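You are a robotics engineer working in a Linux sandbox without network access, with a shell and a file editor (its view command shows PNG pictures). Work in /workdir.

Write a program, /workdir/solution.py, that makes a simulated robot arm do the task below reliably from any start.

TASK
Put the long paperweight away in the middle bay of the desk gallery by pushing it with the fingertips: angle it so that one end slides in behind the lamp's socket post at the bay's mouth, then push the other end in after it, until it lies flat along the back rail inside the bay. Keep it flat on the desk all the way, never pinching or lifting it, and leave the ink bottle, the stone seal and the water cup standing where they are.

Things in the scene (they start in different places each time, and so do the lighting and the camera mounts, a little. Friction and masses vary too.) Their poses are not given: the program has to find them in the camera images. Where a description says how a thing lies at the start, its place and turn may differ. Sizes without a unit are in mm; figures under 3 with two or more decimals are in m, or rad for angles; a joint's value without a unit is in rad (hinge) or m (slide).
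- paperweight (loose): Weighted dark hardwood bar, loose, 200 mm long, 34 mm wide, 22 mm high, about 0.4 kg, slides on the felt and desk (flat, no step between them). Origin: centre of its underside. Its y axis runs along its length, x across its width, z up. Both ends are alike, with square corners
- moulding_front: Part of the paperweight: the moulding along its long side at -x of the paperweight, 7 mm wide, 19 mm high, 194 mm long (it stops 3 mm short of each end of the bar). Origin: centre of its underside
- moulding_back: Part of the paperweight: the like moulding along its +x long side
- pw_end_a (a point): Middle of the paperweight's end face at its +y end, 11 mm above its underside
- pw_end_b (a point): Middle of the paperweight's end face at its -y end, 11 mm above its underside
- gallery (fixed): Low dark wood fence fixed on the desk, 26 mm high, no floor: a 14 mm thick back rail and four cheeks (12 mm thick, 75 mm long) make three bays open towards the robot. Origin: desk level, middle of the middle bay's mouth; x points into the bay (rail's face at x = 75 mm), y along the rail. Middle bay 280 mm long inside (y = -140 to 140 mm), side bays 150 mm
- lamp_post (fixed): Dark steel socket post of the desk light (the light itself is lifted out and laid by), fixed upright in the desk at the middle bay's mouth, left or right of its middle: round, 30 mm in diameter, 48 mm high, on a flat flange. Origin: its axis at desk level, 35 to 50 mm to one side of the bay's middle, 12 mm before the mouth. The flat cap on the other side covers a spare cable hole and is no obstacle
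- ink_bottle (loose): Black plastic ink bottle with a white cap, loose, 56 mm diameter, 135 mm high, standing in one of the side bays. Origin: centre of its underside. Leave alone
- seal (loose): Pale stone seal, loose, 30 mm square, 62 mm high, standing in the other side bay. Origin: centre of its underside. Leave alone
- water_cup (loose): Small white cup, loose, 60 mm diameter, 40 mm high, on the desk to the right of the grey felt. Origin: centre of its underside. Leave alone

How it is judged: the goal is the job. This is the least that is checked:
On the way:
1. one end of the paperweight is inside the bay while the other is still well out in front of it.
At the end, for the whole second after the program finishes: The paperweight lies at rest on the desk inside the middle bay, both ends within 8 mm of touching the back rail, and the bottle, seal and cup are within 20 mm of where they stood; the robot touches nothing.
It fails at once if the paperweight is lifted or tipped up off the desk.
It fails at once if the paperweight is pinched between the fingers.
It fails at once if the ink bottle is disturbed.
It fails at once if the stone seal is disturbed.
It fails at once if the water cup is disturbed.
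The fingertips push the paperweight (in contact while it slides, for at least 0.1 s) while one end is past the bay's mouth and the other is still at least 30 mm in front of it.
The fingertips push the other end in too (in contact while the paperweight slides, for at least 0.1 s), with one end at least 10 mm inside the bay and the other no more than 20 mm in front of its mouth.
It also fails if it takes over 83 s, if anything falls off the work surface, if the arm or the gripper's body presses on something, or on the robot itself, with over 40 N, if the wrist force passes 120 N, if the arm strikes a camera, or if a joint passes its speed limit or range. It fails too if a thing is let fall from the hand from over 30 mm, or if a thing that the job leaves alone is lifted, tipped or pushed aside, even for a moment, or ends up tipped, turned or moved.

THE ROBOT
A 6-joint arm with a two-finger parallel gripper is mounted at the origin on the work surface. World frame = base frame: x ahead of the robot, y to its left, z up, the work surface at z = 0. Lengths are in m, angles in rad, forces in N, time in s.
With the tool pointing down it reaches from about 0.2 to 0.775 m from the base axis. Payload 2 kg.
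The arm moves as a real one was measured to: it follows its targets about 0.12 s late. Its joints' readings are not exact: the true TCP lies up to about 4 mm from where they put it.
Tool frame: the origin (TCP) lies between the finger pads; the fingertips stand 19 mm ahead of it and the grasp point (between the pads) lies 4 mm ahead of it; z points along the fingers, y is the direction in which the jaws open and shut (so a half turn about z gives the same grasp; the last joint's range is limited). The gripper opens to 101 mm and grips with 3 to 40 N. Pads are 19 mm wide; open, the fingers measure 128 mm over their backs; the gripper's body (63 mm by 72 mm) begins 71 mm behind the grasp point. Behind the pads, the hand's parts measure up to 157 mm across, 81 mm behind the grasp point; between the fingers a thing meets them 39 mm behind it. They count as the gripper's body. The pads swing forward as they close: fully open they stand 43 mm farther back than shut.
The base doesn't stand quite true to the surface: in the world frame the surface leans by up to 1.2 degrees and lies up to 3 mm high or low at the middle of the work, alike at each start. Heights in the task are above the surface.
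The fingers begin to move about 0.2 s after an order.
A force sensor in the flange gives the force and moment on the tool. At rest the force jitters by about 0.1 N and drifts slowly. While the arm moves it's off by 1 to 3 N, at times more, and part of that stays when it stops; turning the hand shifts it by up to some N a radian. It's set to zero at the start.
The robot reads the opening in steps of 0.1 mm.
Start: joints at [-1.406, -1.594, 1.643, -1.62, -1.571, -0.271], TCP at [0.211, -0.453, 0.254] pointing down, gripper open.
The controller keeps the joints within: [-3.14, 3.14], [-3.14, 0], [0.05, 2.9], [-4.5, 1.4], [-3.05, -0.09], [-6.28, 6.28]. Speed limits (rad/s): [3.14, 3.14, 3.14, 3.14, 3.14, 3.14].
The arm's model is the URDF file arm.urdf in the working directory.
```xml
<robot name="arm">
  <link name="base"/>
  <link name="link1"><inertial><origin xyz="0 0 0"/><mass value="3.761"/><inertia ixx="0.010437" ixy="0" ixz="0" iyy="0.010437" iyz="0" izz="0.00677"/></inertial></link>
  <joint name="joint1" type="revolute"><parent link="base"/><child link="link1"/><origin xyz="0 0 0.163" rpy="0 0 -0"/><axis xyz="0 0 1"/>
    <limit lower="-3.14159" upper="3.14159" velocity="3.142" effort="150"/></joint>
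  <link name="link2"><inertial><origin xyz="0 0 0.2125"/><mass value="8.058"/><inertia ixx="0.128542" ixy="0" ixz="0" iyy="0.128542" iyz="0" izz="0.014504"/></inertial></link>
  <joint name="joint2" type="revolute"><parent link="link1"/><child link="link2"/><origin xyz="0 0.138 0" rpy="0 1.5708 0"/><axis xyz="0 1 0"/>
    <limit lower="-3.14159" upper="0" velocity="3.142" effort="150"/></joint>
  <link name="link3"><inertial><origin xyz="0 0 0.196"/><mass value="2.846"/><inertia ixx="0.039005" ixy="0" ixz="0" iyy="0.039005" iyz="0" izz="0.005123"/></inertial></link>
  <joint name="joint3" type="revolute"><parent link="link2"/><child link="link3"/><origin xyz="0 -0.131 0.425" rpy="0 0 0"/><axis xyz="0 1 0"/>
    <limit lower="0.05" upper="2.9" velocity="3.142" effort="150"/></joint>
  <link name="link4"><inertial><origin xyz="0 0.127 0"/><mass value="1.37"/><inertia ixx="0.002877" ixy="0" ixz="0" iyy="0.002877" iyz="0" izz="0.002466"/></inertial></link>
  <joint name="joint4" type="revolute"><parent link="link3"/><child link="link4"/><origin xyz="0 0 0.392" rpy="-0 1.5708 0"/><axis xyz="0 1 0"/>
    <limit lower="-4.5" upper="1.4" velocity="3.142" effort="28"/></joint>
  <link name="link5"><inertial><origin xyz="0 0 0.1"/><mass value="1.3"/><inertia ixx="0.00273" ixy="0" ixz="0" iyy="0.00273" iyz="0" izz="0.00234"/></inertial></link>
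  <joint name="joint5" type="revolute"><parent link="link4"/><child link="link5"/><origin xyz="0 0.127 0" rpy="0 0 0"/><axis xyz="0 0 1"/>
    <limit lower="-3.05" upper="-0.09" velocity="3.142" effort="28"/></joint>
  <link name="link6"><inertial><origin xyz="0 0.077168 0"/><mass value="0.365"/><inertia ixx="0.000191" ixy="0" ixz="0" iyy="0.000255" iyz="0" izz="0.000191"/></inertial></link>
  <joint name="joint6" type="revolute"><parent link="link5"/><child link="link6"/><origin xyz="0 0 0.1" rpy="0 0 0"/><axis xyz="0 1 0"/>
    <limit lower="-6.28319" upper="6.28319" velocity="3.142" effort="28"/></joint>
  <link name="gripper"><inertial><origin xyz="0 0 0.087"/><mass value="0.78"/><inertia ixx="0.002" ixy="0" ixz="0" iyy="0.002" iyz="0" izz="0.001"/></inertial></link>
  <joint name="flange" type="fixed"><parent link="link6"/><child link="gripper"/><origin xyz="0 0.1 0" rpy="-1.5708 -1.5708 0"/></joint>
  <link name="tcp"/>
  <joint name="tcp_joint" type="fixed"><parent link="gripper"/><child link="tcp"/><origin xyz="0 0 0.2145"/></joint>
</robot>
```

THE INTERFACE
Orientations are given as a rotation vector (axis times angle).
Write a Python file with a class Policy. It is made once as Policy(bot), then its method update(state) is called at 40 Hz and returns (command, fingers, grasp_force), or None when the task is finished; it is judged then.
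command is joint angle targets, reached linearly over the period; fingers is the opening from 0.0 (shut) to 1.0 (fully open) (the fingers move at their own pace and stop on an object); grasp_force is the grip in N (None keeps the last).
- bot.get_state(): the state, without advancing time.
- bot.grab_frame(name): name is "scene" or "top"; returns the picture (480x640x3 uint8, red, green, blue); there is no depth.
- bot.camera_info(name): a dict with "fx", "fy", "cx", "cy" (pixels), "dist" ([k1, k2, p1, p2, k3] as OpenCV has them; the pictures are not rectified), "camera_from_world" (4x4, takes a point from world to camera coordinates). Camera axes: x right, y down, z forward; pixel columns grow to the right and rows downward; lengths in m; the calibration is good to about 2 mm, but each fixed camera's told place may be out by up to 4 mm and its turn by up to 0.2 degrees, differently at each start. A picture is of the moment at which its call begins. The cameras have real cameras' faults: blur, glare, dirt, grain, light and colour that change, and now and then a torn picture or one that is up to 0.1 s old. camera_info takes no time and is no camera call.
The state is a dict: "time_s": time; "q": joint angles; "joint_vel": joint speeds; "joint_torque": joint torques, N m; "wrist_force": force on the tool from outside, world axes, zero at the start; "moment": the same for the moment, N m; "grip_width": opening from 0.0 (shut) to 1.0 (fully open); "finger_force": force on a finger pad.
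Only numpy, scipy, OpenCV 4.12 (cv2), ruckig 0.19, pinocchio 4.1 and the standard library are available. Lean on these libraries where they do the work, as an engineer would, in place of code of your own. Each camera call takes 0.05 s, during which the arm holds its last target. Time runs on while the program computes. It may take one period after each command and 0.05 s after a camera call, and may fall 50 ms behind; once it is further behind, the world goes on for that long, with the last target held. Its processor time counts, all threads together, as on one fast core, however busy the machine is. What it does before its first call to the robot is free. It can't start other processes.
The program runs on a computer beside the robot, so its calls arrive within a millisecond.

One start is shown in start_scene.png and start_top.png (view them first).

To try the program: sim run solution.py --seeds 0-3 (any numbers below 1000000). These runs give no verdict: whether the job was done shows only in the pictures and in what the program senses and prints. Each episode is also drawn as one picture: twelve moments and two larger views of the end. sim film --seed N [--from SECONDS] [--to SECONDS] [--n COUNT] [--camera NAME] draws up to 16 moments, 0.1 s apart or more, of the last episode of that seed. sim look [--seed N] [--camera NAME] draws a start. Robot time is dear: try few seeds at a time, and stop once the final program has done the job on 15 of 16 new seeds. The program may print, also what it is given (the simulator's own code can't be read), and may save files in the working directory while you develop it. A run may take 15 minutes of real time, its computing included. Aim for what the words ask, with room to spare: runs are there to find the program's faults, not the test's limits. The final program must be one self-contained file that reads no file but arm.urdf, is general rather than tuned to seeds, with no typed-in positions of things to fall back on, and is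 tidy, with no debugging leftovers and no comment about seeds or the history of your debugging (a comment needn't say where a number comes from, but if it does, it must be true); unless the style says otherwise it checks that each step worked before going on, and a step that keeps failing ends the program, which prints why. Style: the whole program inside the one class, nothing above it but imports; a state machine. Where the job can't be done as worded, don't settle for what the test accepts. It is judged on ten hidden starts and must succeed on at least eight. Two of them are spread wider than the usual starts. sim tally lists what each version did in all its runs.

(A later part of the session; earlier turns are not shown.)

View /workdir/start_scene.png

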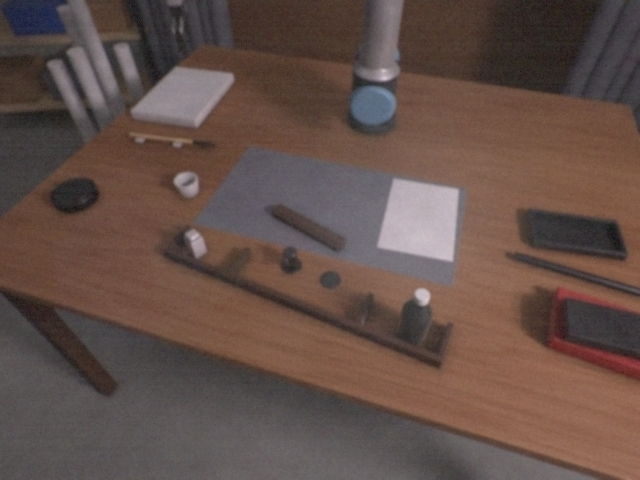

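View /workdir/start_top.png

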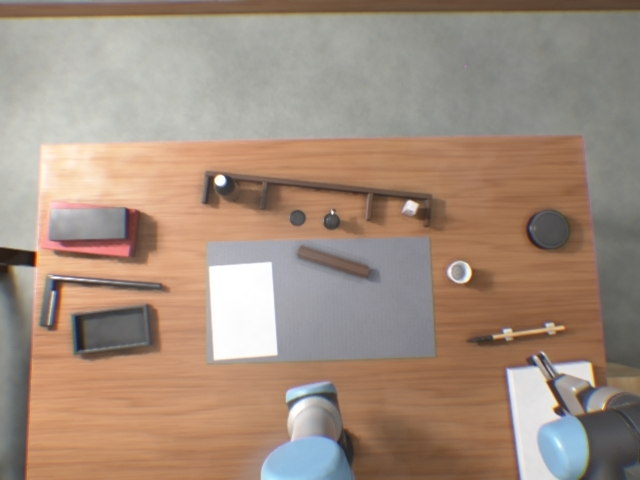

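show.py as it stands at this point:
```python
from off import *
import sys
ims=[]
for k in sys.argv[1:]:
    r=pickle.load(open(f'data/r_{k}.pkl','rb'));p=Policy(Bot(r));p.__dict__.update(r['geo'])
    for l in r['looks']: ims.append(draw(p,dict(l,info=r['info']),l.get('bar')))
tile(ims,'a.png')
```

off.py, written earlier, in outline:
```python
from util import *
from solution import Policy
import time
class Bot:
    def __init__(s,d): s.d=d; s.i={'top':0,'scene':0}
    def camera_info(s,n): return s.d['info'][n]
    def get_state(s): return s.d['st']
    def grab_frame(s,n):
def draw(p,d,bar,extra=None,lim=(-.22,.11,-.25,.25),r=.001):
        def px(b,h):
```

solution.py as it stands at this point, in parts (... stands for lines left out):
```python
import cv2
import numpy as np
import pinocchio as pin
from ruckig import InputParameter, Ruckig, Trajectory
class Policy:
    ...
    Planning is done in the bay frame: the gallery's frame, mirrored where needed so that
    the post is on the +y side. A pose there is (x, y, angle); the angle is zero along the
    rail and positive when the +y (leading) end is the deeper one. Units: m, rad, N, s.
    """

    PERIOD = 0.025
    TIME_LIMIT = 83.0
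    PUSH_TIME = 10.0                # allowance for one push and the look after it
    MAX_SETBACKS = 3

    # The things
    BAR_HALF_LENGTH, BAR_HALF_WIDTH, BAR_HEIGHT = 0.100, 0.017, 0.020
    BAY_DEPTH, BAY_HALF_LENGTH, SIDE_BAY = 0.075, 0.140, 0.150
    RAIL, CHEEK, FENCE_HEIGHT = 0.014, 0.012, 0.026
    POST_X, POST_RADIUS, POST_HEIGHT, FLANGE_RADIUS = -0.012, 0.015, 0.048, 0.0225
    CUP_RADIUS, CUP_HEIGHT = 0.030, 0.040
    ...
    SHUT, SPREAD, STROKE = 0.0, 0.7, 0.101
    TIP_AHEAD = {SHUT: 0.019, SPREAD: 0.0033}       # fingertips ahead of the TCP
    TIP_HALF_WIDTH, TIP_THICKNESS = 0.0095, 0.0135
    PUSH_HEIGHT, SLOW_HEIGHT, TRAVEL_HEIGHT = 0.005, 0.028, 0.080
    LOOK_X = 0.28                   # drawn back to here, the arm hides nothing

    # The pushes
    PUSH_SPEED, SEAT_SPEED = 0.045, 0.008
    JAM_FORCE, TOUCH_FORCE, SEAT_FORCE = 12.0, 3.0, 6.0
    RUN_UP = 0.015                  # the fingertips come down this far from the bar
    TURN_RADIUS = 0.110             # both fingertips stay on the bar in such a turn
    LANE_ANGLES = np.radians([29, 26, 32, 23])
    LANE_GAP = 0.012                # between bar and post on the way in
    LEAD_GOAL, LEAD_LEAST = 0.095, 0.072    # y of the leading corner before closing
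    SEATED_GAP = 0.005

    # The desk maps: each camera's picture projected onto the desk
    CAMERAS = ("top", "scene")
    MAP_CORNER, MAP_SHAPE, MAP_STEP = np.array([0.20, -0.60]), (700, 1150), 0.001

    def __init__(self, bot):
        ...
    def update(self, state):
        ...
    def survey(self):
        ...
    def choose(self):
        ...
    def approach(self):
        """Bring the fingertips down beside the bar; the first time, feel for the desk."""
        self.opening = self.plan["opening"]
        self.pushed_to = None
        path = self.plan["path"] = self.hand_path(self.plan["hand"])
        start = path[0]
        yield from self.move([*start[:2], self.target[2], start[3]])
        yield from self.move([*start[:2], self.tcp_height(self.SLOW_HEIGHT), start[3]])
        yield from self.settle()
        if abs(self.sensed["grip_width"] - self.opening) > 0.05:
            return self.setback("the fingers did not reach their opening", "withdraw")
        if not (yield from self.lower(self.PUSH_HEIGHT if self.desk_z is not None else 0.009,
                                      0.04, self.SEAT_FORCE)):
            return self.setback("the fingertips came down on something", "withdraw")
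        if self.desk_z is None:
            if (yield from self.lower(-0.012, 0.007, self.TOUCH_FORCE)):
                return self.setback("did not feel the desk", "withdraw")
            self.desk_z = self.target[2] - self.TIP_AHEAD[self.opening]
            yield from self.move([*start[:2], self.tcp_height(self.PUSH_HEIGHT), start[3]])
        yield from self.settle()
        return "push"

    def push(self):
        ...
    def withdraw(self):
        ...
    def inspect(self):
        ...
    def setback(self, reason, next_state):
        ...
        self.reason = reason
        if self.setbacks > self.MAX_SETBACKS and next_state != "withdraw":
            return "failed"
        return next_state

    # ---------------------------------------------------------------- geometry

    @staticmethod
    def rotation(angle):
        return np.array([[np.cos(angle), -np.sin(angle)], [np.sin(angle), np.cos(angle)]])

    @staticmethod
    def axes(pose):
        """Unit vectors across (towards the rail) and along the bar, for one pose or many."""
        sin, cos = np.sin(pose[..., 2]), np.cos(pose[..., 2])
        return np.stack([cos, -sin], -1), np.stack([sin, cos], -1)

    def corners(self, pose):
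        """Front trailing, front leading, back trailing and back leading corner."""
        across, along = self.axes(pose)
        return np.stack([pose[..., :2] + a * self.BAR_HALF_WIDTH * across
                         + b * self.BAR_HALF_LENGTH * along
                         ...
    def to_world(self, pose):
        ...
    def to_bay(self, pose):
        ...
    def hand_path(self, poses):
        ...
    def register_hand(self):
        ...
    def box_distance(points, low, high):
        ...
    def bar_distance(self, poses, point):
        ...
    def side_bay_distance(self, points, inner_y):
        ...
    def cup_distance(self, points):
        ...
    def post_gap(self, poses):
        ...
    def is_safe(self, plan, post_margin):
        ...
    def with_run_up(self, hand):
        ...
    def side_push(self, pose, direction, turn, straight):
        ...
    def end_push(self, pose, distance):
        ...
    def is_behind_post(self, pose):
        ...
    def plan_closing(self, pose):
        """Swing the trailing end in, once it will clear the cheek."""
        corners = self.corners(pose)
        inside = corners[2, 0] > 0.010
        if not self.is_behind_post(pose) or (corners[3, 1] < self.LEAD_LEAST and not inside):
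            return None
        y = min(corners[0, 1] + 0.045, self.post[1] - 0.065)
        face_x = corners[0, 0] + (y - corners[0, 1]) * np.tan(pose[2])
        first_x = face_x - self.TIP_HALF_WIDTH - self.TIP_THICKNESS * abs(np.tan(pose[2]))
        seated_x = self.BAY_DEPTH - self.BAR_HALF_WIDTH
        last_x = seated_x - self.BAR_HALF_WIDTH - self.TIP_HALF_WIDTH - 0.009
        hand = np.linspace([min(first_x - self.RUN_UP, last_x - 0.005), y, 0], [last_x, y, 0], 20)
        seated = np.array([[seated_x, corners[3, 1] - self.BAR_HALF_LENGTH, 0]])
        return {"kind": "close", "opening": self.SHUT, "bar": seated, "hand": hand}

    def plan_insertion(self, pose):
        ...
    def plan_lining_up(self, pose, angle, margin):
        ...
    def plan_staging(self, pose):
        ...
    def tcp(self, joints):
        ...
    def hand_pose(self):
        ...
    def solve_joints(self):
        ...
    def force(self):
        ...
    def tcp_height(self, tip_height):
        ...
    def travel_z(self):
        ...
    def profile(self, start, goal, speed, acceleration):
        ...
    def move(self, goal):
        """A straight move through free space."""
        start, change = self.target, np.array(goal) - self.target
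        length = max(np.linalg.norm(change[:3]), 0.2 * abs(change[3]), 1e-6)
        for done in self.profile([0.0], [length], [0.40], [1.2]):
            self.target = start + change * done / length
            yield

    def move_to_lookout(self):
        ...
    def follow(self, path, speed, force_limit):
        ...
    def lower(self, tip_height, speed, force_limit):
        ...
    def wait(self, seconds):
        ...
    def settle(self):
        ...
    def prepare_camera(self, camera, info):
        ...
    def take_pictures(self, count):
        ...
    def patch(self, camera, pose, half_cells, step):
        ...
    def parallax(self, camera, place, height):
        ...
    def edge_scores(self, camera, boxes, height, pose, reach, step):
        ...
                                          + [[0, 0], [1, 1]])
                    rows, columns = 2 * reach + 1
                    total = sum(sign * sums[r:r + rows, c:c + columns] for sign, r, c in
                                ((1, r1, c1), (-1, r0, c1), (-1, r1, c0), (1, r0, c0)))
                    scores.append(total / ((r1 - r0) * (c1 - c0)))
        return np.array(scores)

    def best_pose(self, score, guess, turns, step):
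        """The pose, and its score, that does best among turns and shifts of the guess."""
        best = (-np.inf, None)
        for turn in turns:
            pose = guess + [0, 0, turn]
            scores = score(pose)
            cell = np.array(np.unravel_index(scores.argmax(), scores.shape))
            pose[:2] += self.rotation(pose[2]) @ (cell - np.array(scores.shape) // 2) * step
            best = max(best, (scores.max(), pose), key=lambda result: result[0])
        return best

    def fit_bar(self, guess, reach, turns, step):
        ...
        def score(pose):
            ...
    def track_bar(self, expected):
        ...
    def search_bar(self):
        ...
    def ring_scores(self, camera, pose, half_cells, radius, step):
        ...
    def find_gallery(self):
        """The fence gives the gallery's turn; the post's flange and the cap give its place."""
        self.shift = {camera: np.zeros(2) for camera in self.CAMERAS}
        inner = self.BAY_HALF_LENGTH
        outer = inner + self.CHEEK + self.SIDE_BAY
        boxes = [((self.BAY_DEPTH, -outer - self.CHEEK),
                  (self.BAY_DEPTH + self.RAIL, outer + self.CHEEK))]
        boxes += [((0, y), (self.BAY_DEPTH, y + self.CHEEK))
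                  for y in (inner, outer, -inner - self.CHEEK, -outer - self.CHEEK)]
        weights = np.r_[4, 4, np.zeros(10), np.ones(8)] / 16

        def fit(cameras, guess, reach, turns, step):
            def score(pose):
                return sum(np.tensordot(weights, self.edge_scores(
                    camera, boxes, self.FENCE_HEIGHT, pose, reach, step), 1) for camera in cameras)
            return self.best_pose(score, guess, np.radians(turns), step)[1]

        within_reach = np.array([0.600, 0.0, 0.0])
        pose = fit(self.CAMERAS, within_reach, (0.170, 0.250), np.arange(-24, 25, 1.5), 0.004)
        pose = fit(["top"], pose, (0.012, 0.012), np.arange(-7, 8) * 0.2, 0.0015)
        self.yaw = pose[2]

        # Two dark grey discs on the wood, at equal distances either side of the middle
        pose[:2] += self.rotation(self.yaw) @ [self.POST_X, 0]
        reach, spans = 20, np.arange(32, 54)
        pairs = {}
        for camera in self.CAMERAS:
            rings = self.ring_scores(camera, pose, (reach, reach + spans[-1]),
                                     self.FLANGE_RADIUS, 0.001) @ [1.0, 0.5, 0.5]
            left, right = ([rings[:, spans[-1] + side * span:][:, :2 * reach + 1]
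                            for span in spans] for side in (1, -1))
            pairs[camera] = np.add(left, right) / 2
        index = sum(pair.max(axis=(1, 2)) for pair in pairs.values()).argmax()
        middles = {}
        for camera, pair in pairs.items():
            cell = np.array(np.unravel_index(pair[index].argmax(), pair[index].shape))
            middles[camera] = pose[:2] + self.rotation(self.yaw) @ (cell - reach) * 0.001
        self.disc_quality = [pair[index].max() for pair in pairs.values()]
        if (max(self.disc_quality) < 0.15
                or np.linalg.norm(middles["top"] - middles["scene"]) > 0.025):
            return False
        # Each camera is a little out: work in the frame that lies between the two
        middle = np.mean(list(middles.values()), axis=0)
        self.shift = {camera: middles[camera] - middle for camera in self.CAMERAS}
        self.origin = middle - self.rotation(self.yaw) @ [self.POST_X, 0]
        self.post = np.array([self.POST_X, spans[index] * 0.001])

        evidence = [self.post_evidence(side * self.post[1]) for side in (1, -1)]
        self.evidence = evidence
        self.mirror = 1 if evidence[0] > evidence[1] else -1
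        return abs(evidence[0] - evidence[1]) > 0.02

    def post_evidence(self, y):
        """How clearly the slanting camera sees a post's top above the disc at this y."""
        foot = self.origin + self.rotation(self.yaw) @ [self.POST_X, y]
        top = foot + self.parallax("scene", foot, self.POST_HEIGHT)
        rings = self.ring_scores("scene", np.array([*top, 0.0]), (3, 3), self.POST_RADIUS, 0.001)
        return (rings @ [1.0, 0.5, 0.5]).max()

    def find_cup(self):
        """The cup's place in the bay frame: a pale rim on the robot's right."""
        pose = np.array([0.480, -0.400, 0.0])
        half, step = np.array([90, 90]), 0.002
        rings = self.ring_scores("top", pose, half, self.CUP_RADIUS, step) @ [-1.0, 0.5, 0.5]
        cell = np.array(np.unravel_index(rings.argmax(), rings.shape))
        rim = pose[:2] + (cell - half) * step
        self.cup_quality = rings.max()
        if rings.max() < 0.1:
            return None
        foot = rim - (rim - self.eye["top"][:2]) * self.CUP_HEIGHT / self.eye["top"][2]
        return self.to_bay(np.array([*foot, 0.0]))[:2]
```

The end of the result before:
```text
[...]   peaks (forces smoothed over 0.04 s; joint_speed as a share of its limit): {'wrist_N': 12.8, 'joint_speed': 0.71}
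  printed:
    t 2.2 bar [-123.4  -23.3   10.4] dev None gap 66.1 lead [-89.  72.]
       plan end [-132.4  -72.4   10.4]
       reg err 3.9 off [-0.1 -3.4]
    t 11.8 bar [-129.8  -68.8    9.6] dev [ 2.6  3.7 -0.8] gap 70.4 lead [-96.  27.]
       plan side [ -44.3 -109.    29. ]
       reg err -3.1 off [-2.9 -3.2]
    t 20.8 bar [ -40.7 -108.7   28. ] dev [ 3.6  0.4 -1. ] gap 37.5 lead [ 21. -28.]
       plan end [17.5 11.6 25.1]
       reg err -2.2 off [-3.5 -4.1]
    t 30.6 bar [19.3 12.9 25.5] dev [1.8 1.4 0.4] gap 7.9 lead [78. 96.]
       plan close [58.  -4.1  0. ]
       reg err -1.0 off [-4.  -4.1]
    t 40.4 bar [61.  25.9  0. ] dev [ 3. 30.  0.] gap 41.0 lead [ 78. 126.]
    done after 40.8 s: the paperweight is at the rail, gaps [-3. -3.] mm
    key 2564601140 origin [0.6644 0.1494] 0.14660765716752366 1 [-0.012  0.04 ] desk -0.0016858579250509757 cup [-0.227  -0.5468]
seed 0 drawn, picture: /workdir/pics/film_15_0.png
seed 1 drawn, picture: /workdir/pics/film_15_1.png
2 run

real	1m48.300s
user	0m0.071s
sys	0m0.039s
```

```bash
cd /workdir; python show.py 1814418682 2564601140; python - <<'E'
import pickle,numpy as np
np.set_printoptions(precision=1,suppress=True,linewidth=200)
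r=pickle.load(open('data/r_1814418682.pkl','rb'))
L=r['log']
for i,l in enumerate(L):
    if l[1]=='push' and (i%8==0 or (l[0]>36.6 and i%2==0)): print(round(l[0],2),l[2]*1000,l[4],l[5],l[6],round(l[7],1))
E
```

View /workdir/a.png

View /workdir/pics/film_15_1.png

```text
7.47 [  455.9   159.9    21.9 -1542.9] [ 4.1 -1.5 -0.3] [ 0.2 -0.2  0. ] -0.0 0.0
7.67 [  456.    155.7    21.9 -1542.7] [ 3.9 -0.9 -0.6] [-0.1  0.3 -0.3] -0.0 0.0
7.87 [  456.2   147.     21.9 -1542.8] [ 4.2 -1.3  0.3] [ 0.2 -0.1  0.5] -0.0 0.0
8.07 [  456.5   138.2    21.9 -1542.8] [3.6 0.3 0.3] [-0.3  1.2  0.4] 0.0 0.6
8.27 [  456.7   129.2    21.9 -1542.8] [3.7 0.2 0.4] [-0.2  0.9  0.4] 0.0 0.7
8.47 [  457.    120.2    21.9 -1542.8] [ 3.7 -0.1  0.5] [-0.1  0.5  0.4] 0.0 0.7
8.67 [  457.3   111.2    21.9 -1542.8] [ 3.6 -0.2  0.3] [-0.2  0.2  0.1] 0.0 0.7
8.87 [  457.5   102.2    21.9 -1542.8] [3.6 0.3 0.6] [-0.2  0.6  0.2] 0.0 0.7
9.07 [  457.8    93.2    21.9 -1542.8] [ 3.4 -0.3  1.1] [-0.3 -0.1  0.6] 0.0 0.8
9.27 [  458.     84.2    21.9 -1542.7] [4.2 0.4 1.7] [0.5 0.6 1. ] 0.0 0.8
9.47 [  458.3    75.2    22.  -1542.8] [ 4.1 -0.2  1.4] [ 0.3 -0.1  0.6] 0.0 0.8
9.67 [  458.6    66.2    22.  -1542.7] [ 3.5 -0.3  2.1] [-0.3 -0.3  1. ] 0.0 0.8
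9.87 [  458.8    57.2    22.  -1542.7] [3.6 0.4 1.6] [-0.2  0.4  0.4] 0.0 0.9
10.07 [  459.1    48.2    22.  -1542.7] [4.  0.7 1.8] [0.2 0.5 0.5] 0.0 0.9
10.27 [  459.3    39.4    22.  -1542.8] [3.6 0.  1.4] [-0.2 -0.2 -0. ] 0.0 0.8
10.47 [  459.4    35.5    22.  -1542.9] [4.1 0.8 2. ] [0.4 0.5 0.5] 0.0 0.9
10.67 [  459.4    35.3    22.  -1542.8] [4.  0.8 1.9] [0.2 0.4 0.3] 0.0 0.9
10.87 [  459.3    38.     21.9 -1543. ] [ 3.6 -1.6  0.1] [-0.2 -1.6 -1.3] -0.0 0.0
16.37 [423.4 -76.2   6.2  45.4] [-11.5  -4.7   0.3] [-0.5 -0.4  0.1] 0.7 0.0
16.57 [429.4 -76.    6.2  45.3] [-11.2  -4.3  -0. ] [-0.1  0.1 -0.1] 0.7 0.0
16.77 [438.1 -75.3   6.2  33.4] [-12.1  -4.5   0.2] [-0.9 -0.2  0.1] 0.7 0.4
16.97 [446.9 -73.4   6.2 -37.1] [-12.7  -4.3   1.4] [-1.2  0.1  1.1] 0.7 0.7
17.17 [ 455.8  -72.     6.2 -116.2] [-11.8  -3.    1.8] [-0.2  1.2  1.1] 0.7 0.7
17.37 [ 464.8  -71.2    6.2 -195.7] [-11.1  -2.6   1.4] [0.5 1.3 0.5] 0.7 0.8
17.57 [ 473.8  -71.2    6.2 -275.2] [-10.5  -0.5   0.1] [ 0.9  2.9 -0.7] 0.7 0.7
17.77 [ 482.7  -71.9    6.2 -354.8] [-10.1  -0.9   1.1] [1.  1.9 0.2] 0.7 0.7
17.97 [ 491.6  -73.3    6.2 -434.3] [-8.9 -0.   2.2] [1.7 2.3 1.1] 0.7 0.8
18.17 [ 500.4  -75.4    6.2 -513.8] [-8.   0.1  0.9] [ 2.2  1.9 -0.3] 0.7 0.7
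18.37 [ 508.9  -78.2    6.2 -593.4] [-7.3  0.2  2.3] [2.4 1.7 1. ] 0.7 0.7
18.57 [ 515.9  -81.1    6.2 -658.8] [-6.3  1.   1.6] [2.7 1.9 0.2] 0.7 0.6
18.77 [ 517.   -81.6    6.2 -669.6] [-6.7  0.9  1.1] [ 1.8  1.5 -0.3] 0.7 0.7
18.97 [ 516.9  -81.5    6.2 -670.1] [-5.3  0.  -0.3] [ 2.7  0.3 -1.5] 0.7 0.0
24.67 [ 462.3 -195.4   21.9  907.5] [-12.8 -13.6   0.3] [-0.6  0.  -0.1] -0.0 0.0
24.87 [ 466.  -190.7   21.9  907.5] [-12.7 -13.6  -0.2] [-0.3  0.1 -0.6] -0.0 0.0
25.07 [ 471.4 -183.8   21.9  907.5] [-13.4 -14.5  -0.1] [-0.9 -0.7 -0.3] 0.0 0.8
25.27 [ 476.9 -176.8   21.9  907.5] [-13.2 -15.3   0.2] [-0.5 -1.2 -0.1] 0.0 0.7
25.47 [ 482.4 -169.7   21.9  907.5] [-13.2 -14.6   0.6] [-0.4 -0.4  0.2] 0.0 0.7
25.67 [ 488.  -162.6   21.9  907.5] [-13.5 -14.8   1.1] [-0.7 -0.5  0.7] 0.0 0.7
25.87 [ 493.6 -155.6   22.   907.4] [-13.5 -14.8   1.1] [-0.4 -0.4  0.5] 0.0 0.8
26.07 [ 499.1 -148.5   22.   907.4] [-13.6 -15.1   2. ] [-0.4 -0.6  1.2] 0.0 0.8
26.27 [ 504.7 -141.4   22.   907.4] [-13.7 -14.9   1.4] [-0.4 -0.3  0.5] 0.0 0.9
26.47 [ 510.2 -134.3   22.   907.4] [-13.1 -15.2   2.1] [ 0.2 -0.4  1. ] 0.0 0.9
26.67 [ 515.8 -127.2   22.   907.4] [-13.5 -14.5   2. ] [-0.1  0.3  0.7] 0.0 0.9
26.87 [ 521.3 -120.1   22.   907.4] [-14.4 -14.9   1.8] [-0.9 -0.1  0.3] 0.0 0.9
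27.07 [ 526.9 -113.1   22.   907.4] [-13.1 -15.1   1.7] [ 0.4 -0.2  0.1] 0.0 0.9
27.27 [ 532.4 -106.    22.   907.4] [-13.2 -14.9   1.8] [ 0.3 -0.1  0.1] 0.0 0.9
27.47 [537.9 -98.9  22.  907.4] [-14.  -14.7   2.5] [-0.4  0.2  0.8] 0.0 0.9
27.67 [543.  -92.4  22.  907.5] [-13.8 -14.8   1.9] [-0.2 -0.   0.1] 0.0 0.9
27.87 [544.4 -90.6  22.  907.5] [-14.  -15.4   2.3] [-0.4 -0.6  0.4] 0.0 1.0
28.07 [544.4 -90.7  22.  907.4] [-12.9 -14.8   1. ] [ 0.7  0.1 -0.9] -0.0 0.5
33.57 [ 534.4  -26.4   21.9 -164.1] [-9.3 -2.4  0.2] [ 0.   0.2 -0.1] -0.0 0.0
33.77 [ 536.2  -26.6   21.9 -164. ] [-9.4 -2.7 -0. ] [-0.  -0.1 -0.3] -0.0 0.0
33.97 [ 544.   -28.    21.9 -164.1] [-10.2  -2.9  -0.1] [-0.7 -0.2 -0.4] -0.0 0.0
34.17 [ 552.8  -29.4   21.9 -164.1] [-10.9  -2.8  -0.4] [-1.4 -0.  -0.6] 0.0 0.2
34.37 [ 561.6  -30.9   21.8 -164.1] [-10.4  -3.4   0.4] [-0.6 -0.6  0.2] 0.0 0.4
34.57 [ 570.5  -32.4   21.8 -164.1] [-11.4  -3.    0.6] [-1.3 -0.2  0.4] 0.0 0.4
34.77 [ 579.4  -33.9   21.9 -164.1] [-10.7  -2.9   0.5] [-0.5 -0.1  0.1] 0.0 0.4
34.97 [ 588.3  -35.4   21.9 -164.1] [-10.9  -3.3   0.6] [-0.5 -0.4  0.2] 0.0 0.5
35.17 [ 597.2  -36.8   21.9 -164.1] [-11.3  -3.    1. ] [-0.8 -0.1  0.5] 0.0 0.5
35.37 [ 605.2  -38.2   21.9 -164.1] [-10.3  -3.    1.4] [ 0.3 -0.   0.8] 0.0 0.5
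35.57 [ 607.5  -38.5   21.9 -164.1] [-11.2  -3.3   1.2] [-0.5 -0.3  0.4] 0.0 0.6
35.77 [ 608.9  -38.7   21.9 -164.1] [-11.2  -3.3   1.1] [-0.4 -0.2  0.3] 0.0 0.5
35.97 [ 610.5  -39.    21.9 -164.1] [-11.1  -3.1   1.5] [-0.2 -0.   0.6] 0.0 0.6
36.17 [ 612.   -39.3   21.9 -164.1] [-10.7  -2.9   1.7] [0.2 0.1 0.7] 0.0 0.6
36.37 [ 613.6  -39.5   21.9 -164.1] [-11.2  -3.    1.2] [-0.2  0.   0.1] 0.0 0.6
36.57 [ 615.2  -39.8   21.9 -164.1] [-11.2  -2.6   1.5] [-0.2  0.3  0.4] 0.0 0.6
36.62 [ 615.6  -39.9   21.9 -164.1] [-11.4  -2.5   1.5] [-0.4  0.4  0.4] 0.0 0.6
36.67 [ 616.   -39.9   21.9 -164.1] [-11.4  -2.8   1.2] [-0.4  0.1  0. ] 0.0 0.6
36.72 [ 616.4  -40.    21.9 -164.1] [-11.5  -2.8   1.4] [-0.4  0.1  0.2] 0.0 0.6
36.77 [ 616.8  -40.    21.9 -164.1] [-11.4  -3.    1.3] [-0.3 -0.1  0.1] 0.0 0.6
36.82 [ 617.2  -40.1   21.9 -164.1] [-10.9  -3.    1.5] [ 0.1 -0.1  0.3] 0.0 0.6
36.87 [ 617.6  -40.2   21.9 -164.1] [-11.2  -2.9   1.2] [-0.2  0.   0.1] 0.0 0.6
36.92 [ 617.9  -40.2   21.9 -164.1] [-10.8  -2.5   1.5] [0.2 0.4 0.4] -0.0 0.7
36.97 [ 618.3  -40.3   21.9 -164.1] [-11.9  -2.5   2.2] [-0.8  0.3  0.9] -0.0 1.3
37.02 [ 618.6  -40.3   21.9 -164. ] [-13.9  -1.2   3.8] [-2.7  1.6  2.5] 0.0 2.2
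37.07 [ 618.9  -40.2   21.9 -164. ] [-15.   -0.9   4.2] [-3.6  1.8  2.6] -0.0 2.8
37.12 [ 619.1  -40.2   21.8 -164. ] [-18.8  -0.1   7.1] [-7.   2.5  5.3] -0.0 4.7
37.17 [ 619.1  -40.2   21.8 -164. ] [-16.2  -0.9   5.7] [-4.1  1.6  3.6] -0.0 3.4
37.22 [ 619.   -40.1   21.9 -164. ] [-13.   -1.9   3.1] [-0.8  0.5  0.9] -0.0 1.8
37.27 [ 619.   -40.1   21.9 -164. ] [-11.8  -2.2   2.2] [ 0.4  0.2 -0. ] -0.0 1.1
37.32 [ 619.   -40.1   21.9 -164. ] [-11.4  -2.3   1.8] [ 0.8  0.1 -0.4] -0.0 0.9
37.37 [ 619.   -40.1   21.9 -164. ] [-11.4  -2.2   1.9] [ 0.8  0.2 -0.2] -0.0 0.8
37.42 [ 618.9  -40.1   21.9 -164. ] [-10.9  -2.1   1.4] [ 1.2  0.2 -0.7] -0.0 0.6
37.47 [ 618.7  -40.2   21.9 -164. ] [-9.3 -2.8  0.1] [ 2.6 -0.4 -1.9] -0.0 0.0
37.52 [ 617.7  -40.    21.8 -164.1] [-9.3 -3.2 -0.1] [ 2.4 -0.8 -2. ] -0.0 0.0
37.57 [ 616.2  -39.8   21.8 -164.1] [-9.5 -3.1 -0.5] [ 2.1 -0.7 -2.2] -0.0 0.0
```

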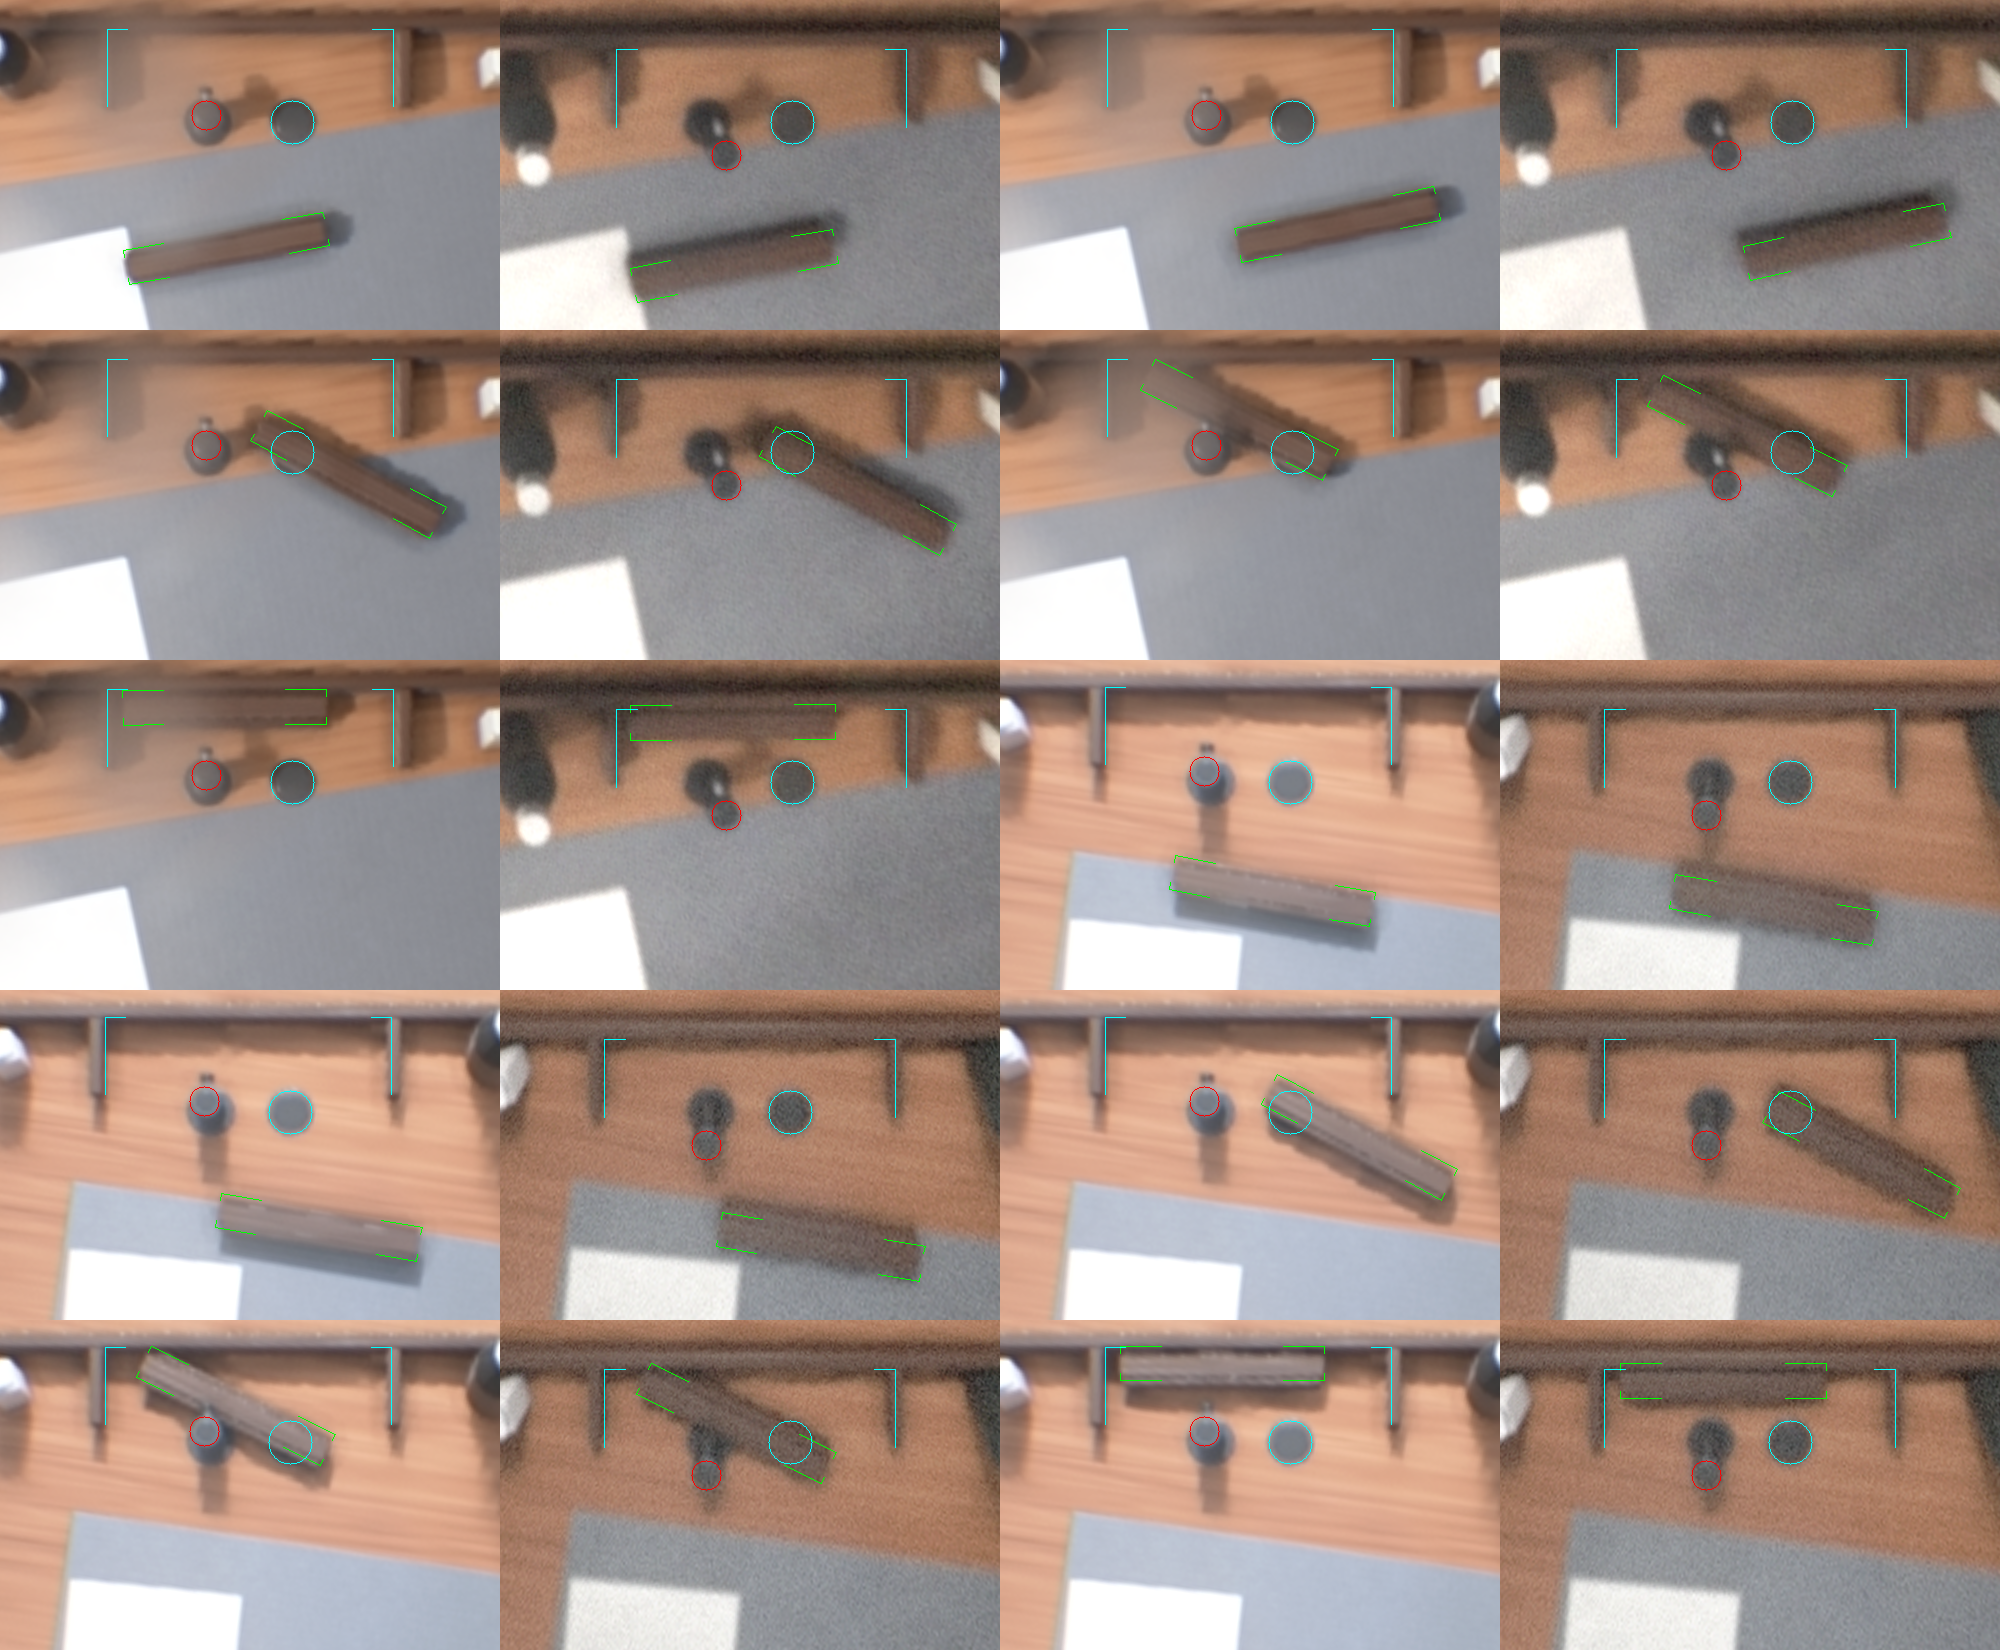

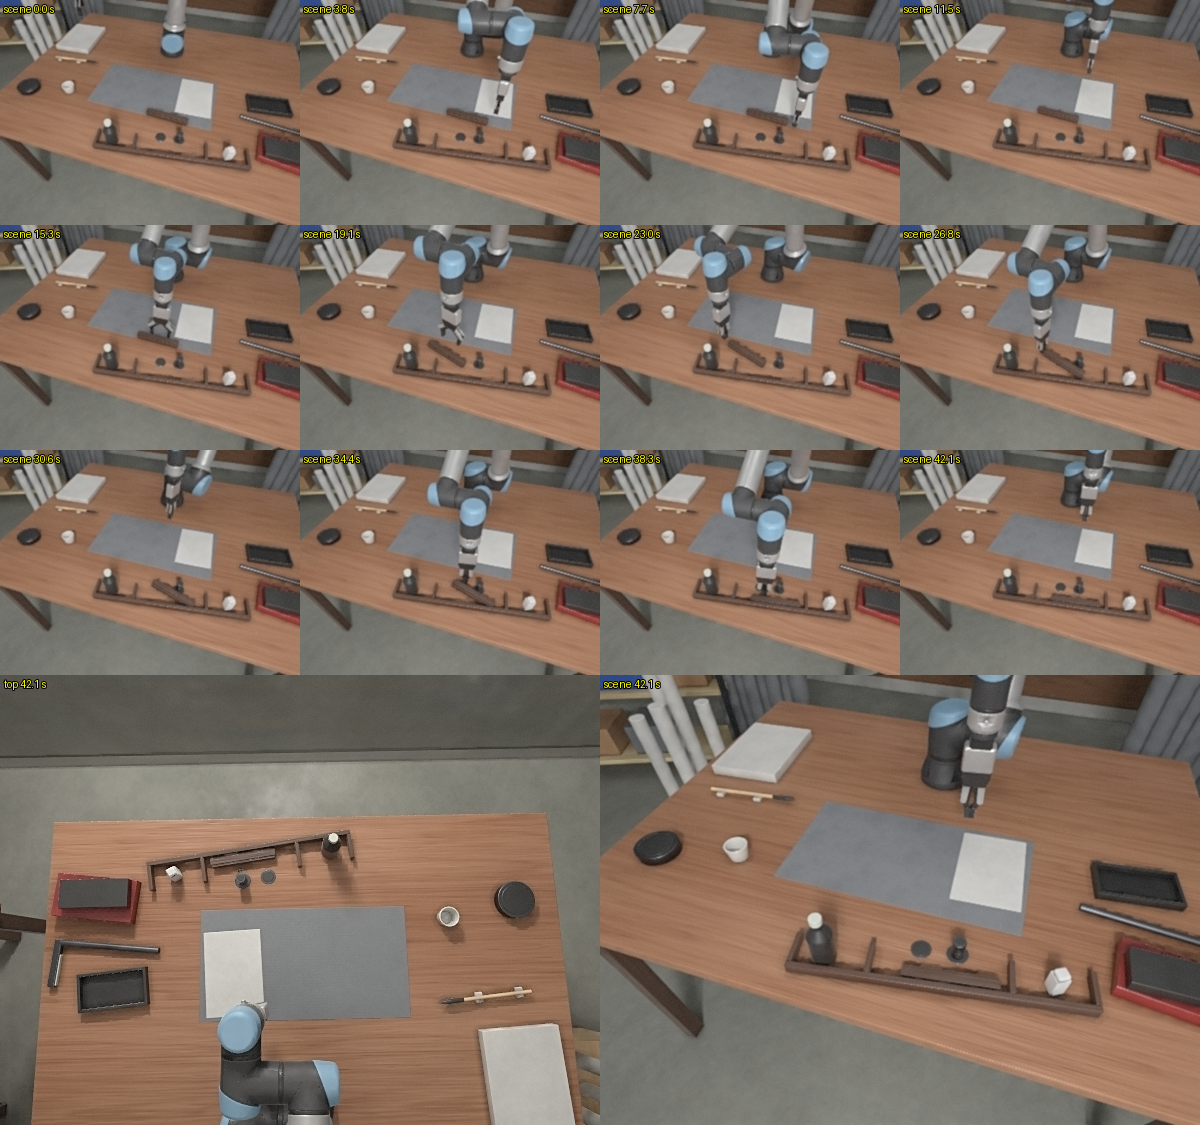

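```bash
cd /workdir; python - <<'E'
s=open('solution.py').read()
def rep(a,b):
    global s
    assert s.count(a)==1,a
    s=s.replace(a,b)
rep("LEAD_GOAL, LEAD_LEAST = 0.095, 0.072 ","LEAD_GOAL, LEAD_LEAST = 0.080, 0.060 ")
rep("PUSH_TIME = 10.0 ","PUSH_TIME = 12.0 ")
rep("length = max(np.linalg.norm(change[:3]), 0.2 * abs(change[3]), 1e-6)","length = max(np.linalg.norm(change * [1, 1, 1, 0.25]), 1e-6)")
rep("y = min(corners[0, 1] + 0.045, self.post[1] - 0.065)","y = np.clip(corners[0, 1] + 0.045, -0.080, self.post[1] - 0.065)")
rep("""        seated = np.array([[seated_x, corners[3, 1] - self.BAR_HALF_LENGTH, 0]])
""","""        seated = np.array([[seated_x, pose[1] + 0.003 * np.degrees(pose[2]) / 4, 0]])
""")
rep("pose[1] + 0.003 * np.degrees(pose[2]) / 4","corners[0, 1] + self.BAR_HALF_LENGTH")
rep("""            if (yield from self.lower(-0.012, 0.007, self.TOUCH_FORCE)):""","""            yield from self.settle()
            if (yield from self.lower(-0.012, 0.007, self.TOUCH_FORCE)):""")
rep("12.0, 3.0, 6.0","12.0, 4.0, 6.0")
s=s[:s.index("    def find_cup")]+'''    def find_cup(self):
        """The cup's place in the bay frame: the best pale rim on the robot's right."""
        right_side, half, step = np.array([0.480, -0.420, 0.0]), np.array([90, 90]), 0.002
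        best, cup = 0.12, None
        for camera in self.CAMERAS:
            rings = self.ring_scores(camera, right_side, half, self.CUP_RADIUS, step)
            paleness = rings @ [-1.0, 0.5, 0.5]
            if paleness.max() > best:
                best, eye = paleness.max(), self.eye[camera]
                rim = right_side[:2] + (self.peak(paleness) * step)
                foot = rim - (rim - eye[:2]) * self.CUP_HEIGHT / eye[2]
                cup = self.to_bay(np.array([*foot, 0.0]))[:2]
        self.cup_quality = best
        return cup
'''
rep('''            cell = np.array(np.unravel_index(scores.argmax(), scores.shape))
            pose[:2] += self.rotation(pose[2]) @ (cell - np.array(scores.shape) // 2) * step
''','''            pose[:2] += self.rotation(pose[2]) @ self.peak(scores) * step
''')
rep('''        middles = {}
        for camera, pair in pairs.items():
            cell = np.array(np.unravel_index(pair[index].argmax(), pair[index].shape))
            middles[camera] = pose[:2] + self.rotation(self.yaw) @ (cell - reach) * 0.001
''','''        middles = {camera: pose[:2] + self.rotation(self.yaw) @ self.peak(pair[index]) * 0.001
                   for camera, pair in pairs.items()}
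''')
rep('''    def best_pose(''','''    @staticmethod
    def peak(scores):
        """The best cell of a score map, counted from its middle."""
        return np.unravel_index(scores.argmax(), scores.shape) - np.array(scores.shape) // 2

    def best_pose(''')
open('solution.py','w').write(s)
E
cat > mc.py <<'E'
from off import *
import sys,collections
d=pickle.load(open(files()[0],'rb'));p=Policy(Bot(d));rng=np.random.default_rng(0)
np.set_printoptions(precision=1,suppress=True)
for name,(X,Y,A) in dict(usual=((-.14,-.118),.08,16),wide=((-.17,-.10),.13,28)).items():
  C=collections.Counter();tm=0
  for i in range(300):
    p.post=np.array([-.012,rng.uniform(.035,.05)]);p.cup=np.array([rng.uniform(-.22,-.03),-rng.uniform(.27 if name=='wide' else .29,.45)]) if i%2 else None
    b=np.array([rng.uniform(*X),rng.uniform(-Y,Y),np.radians(rng.uniform(-A,A))]);b0=b.copy();seq=''
    if p.post_gap(b)<.02 or p.cup_distance(p.corners(b))<.06 or p.corners(b)[:,0].max()>-.02: continue
    for k in range(8):
        t=time.process_time();pl=p.plan_closing(b) or p.plan_insertion(b) or p.plan_staging(b);tm=max(tm,time.process_time()-t)
        if pl is None: seq+='X';print(name,seq,b0*[1e3,1e3,57.3],b*[1e3,1e3,57.3],p.post[1]*1e3//1,None if p.cup is None else p.cup*1e3);break
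        seq+=pl['kind'][0]
        if pl['kind']=='close':break
        b=pl['bar'][-1]+rng.normal(size=3)*np.array([.0025,.0025,.015])*(1.3 if k==0 else 1 if k==1 else .6)
        b[0]-=max(0,p.corners(b)[:,0].max()-.077)
    C[seq]+=1
  print(name,C.most_common(),tm)
E
python mc.py; python off.py | cut -c1-175
```

```text
usual esX [-118.2  -37.6   10.6] [ -36.9 -112.2   29.8] 36.0 [-219.1 -341.7]
usual esX [-120.5   61.2    1.6] [ -36.6 -107.6   30. ] 37.0 None
usual sX [-132.5  -80.    -0.6] [ -39.5 -110.9   27. ] 35.0 None
usual sX [-130.3  -73.5  -10. ] [ -32.9 -100.8   29.6] 39.0 [-113.4 -417.3]
usual esX [-119.5  -28.6   11. ] [ -45.8 -121.6   28.6] 35.0 None
usual sX [-135.1  -66.7  -11.2] [-28.9 -92.9  29.3] 38.0 [-203.3 -298.3]
usual esX [-131.8   23.8   -5.4] [ -40.7 -114.7   28.7] 40.0 [ -67.6 -310. ]
usual esX [-137.9  -51.1   -7.9] [ -37.8 -110.6   29. ] 39.0 [-157.  -331.4]
usual esX [-119.3   54.7   -1.8] [ -40.5 -113.5   30. ] 36.0 None
usual sesX [-123.5   48.2  -12.3] [ -39.7 -111.4   28.9] 35.0 [-108.1 -345.9]
usual sX [-124.7  -76.3    0.5] [ -37.1 -104.8   27.8] 46.0 [-172.1 -355. ]
usual esX [-118.1  -57.4  -14.4] [-25.3 -82.8  26. ] 49.0 None
usual esX [-120.6  -23.    10.1] [ -43.3 -117.    28.6] 36.0 [ -62.4 -375.8]
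usual [('esec', 201), ('sec', 42), ('sesec', 36), ('esX', 8), ('essec', 4), ('sX', 4), ('ssec', 4), ('sesX', 1)] 0.26615768000000006
wide sX [-147.6  -72.7  -14.3] [ -34.8 -104.5   29.5] 36.0 [ -61.  -282.5]
wide esX [-155.3   -1.2    2.7] [ -35.9 -103.3   28.9] 39.0 [-167.9 -362.4]
wide esX [-165.1  -15.6    9.3] [ -41.2 -113.6   28.8] 38.0 [ -61.9 -341. ]
wide esX [-166.3   31.    13. ] [ -45.1 -121.4   29.1] 35.0 None
wide esX [-126.4  116.5    6.8] [ -40.  -123.1   28. ] 35.0 None
wide esX [-130.7   65.    17.3] [ -34.2 -101.7   27.7] 37.0 None
wide esX [-106.  -127.1   -8.5] [ -37.5 -106.7   28.9] 40.0 [ -56.7 -435.9]
wide sX [-133.7  -85.1   -3.2] [ -44.1 -120.4   30.2] 37.0 None
wide sX [-124.8 -104.9   25.6] [ -56.4 -145.8   29.2] 36.0 None
wide esX [-126.    72.     7.2] [ -39.6 -113.5   28.4] 36.0 [-162.2 -415.6]
wide esX [-169.     7.3   -4.9] [ -37.2 -106.4   28.6] 37.0 None
wide X [-104.1  101.6  -20.8] [-104.1  101.6  -20.8] 38.0 [ -93.1 -273.4]
wide sX [-152.5 -103.5   15.4] [ -61.3 -150.8   28.9] 39.0 [-153.  -355.6]
wide esX [-132.2   56.2   -8. ] [ -35.9 -104.5   29.4] 41.0 None
wide ssX [-132.4  -59.8   -9.8] [ -61.2 -132.3   32.9] 36.0 [ -67.8 -284.8]
wide [('esec', 128), ('sec', 77), ('sesec', 48), ('ssec', 20), ('esX', 9), ('essec', 7), ('sX', 4), ('ssesec', 2), ('sessec', 1), ('sssec', 1), ('X', 1), ('ssX', 1)] 0.6827559779999994
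0 [0.639 0.143] -0.094 -1 0.047 sh [ 2.893 -1.278] dq [0.315 0.25 ] ev [-0.035  0.17 ] cup [ 0.501 -0.429] 0.3 bar [-0.131 -0.034 -0.204] 1.23 ('end', array([-0.12 , -0.083, -
1 [0.664 0.15 ] 0.147 1 0.04 sh [-3.001  6.633] dq [0.224 0.206] ev [ 0.102 -0.03 ] cup [ 0.52  -0.425] 0.31 bar [-0.124 -0.024  0.185] 0.86 ('end', array([-0.13 , -0.059,  0.
2 [0.674 0.081] -0.131 1 0.042 sh [ 7.932 -1.044] dq [0.398 0.278] ev [ 0.204 -0.032] cup [ 0.497 -0.395] 0.39 bar [-0.127 -0.015 -0.236] 1.18 ('side', array([-0.155, -0.018, 
3 [ 0.592 -0.01 ] -0.164 1 0.042 sh [11.832  4.123] dq [0.206 0.194] ev [ 0.121 -0.002] cup [ 0.493 -0.382] 0.34 bar [-0.139  0.024 -0.192] 1.22 ('end', array([-0.118, -0.084,
4 [0.616 0.088] -0.037 -1 0.039 sh [-1.036 -0.963] dq [0.392 0.236] ev [-0.04   0.144] cup [ 0.476 -0.379] 0.35 bar [-0.12  -0.047 -0.229] 1.13 ('side', array([-0.148, -0.049,
5 [0.564 0.046] -0.086 1 0.039 sh [ 2.818 -2.249] dq [0.3   0.176] ev [ 0.093 -0.006] cup [ 0.496 -0.425] 0.32 bar [-0.131 -0.002 -0.244] 1.41 ('side', array([-0.158, -0.005, 
6 [ 0.638 -0.049] -0.138 1 0.044 sh [2.118 0.716] dq [0.323 0.224] ev [ 0.155 -0.013] cup [ 0.485 -0.419] 0.32 bar [-0.125  0.066 -0.23 ] 1.21 ('side', array([-0.152,  0.063, 
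7 [0.645 0.05 ] -0.075 -1 0.048 sh [1.222 2.917] dq [0.267 0.212] ev [-0.016  0.113] cup [ 0.481 -0.384] 0.27 bar [-0.122 -0.051 -0.044] 1.1 ('end', array([-0.121, -0.071, -0.
8 [0.6   0.077] 0.093 -1 0.044 sh [-0.996 -0.092] dq [0.36  0.249] ev [-0.     0.148] cup [ 0.474 -0.438] 0.34 bar [-0.137 -0.044 -0.119] 1.53 ('end', array([-0.132, -0.079, -
9 [0.642 0.065] 0.089 -1 0.039 sh [ 9.053 -0.196] dq [0.255 0.231] ev [-0.038  0.107] cup [ 0.468 -0.413] 0.26 bar [-0.125 -0.064 -0.094] 1.23 ('side', array([-0.034, -0.092, 
10 [ 0.565 -0.107] -0.115 1 0.049 sh [-0.345 -2.98 ] dq [0.256 0.173] ev [0.078 0.003] cup [ 0.403 -0.365] 0.36 bar [-0.122  0.044  0.175] 1.22 ('end', array([-0.138, -0.049, 
11 [0.611 0.068] -0.15 -1 0.041 sh [0.449 2.966] dq [0.061 0.246] ev [-0.054  0.121] cup [ 0.435 -0.383] 0.22 bar [-0.134  0.056  0.072] 0.68 ('end', array([-0.143, -0.068,  0
```

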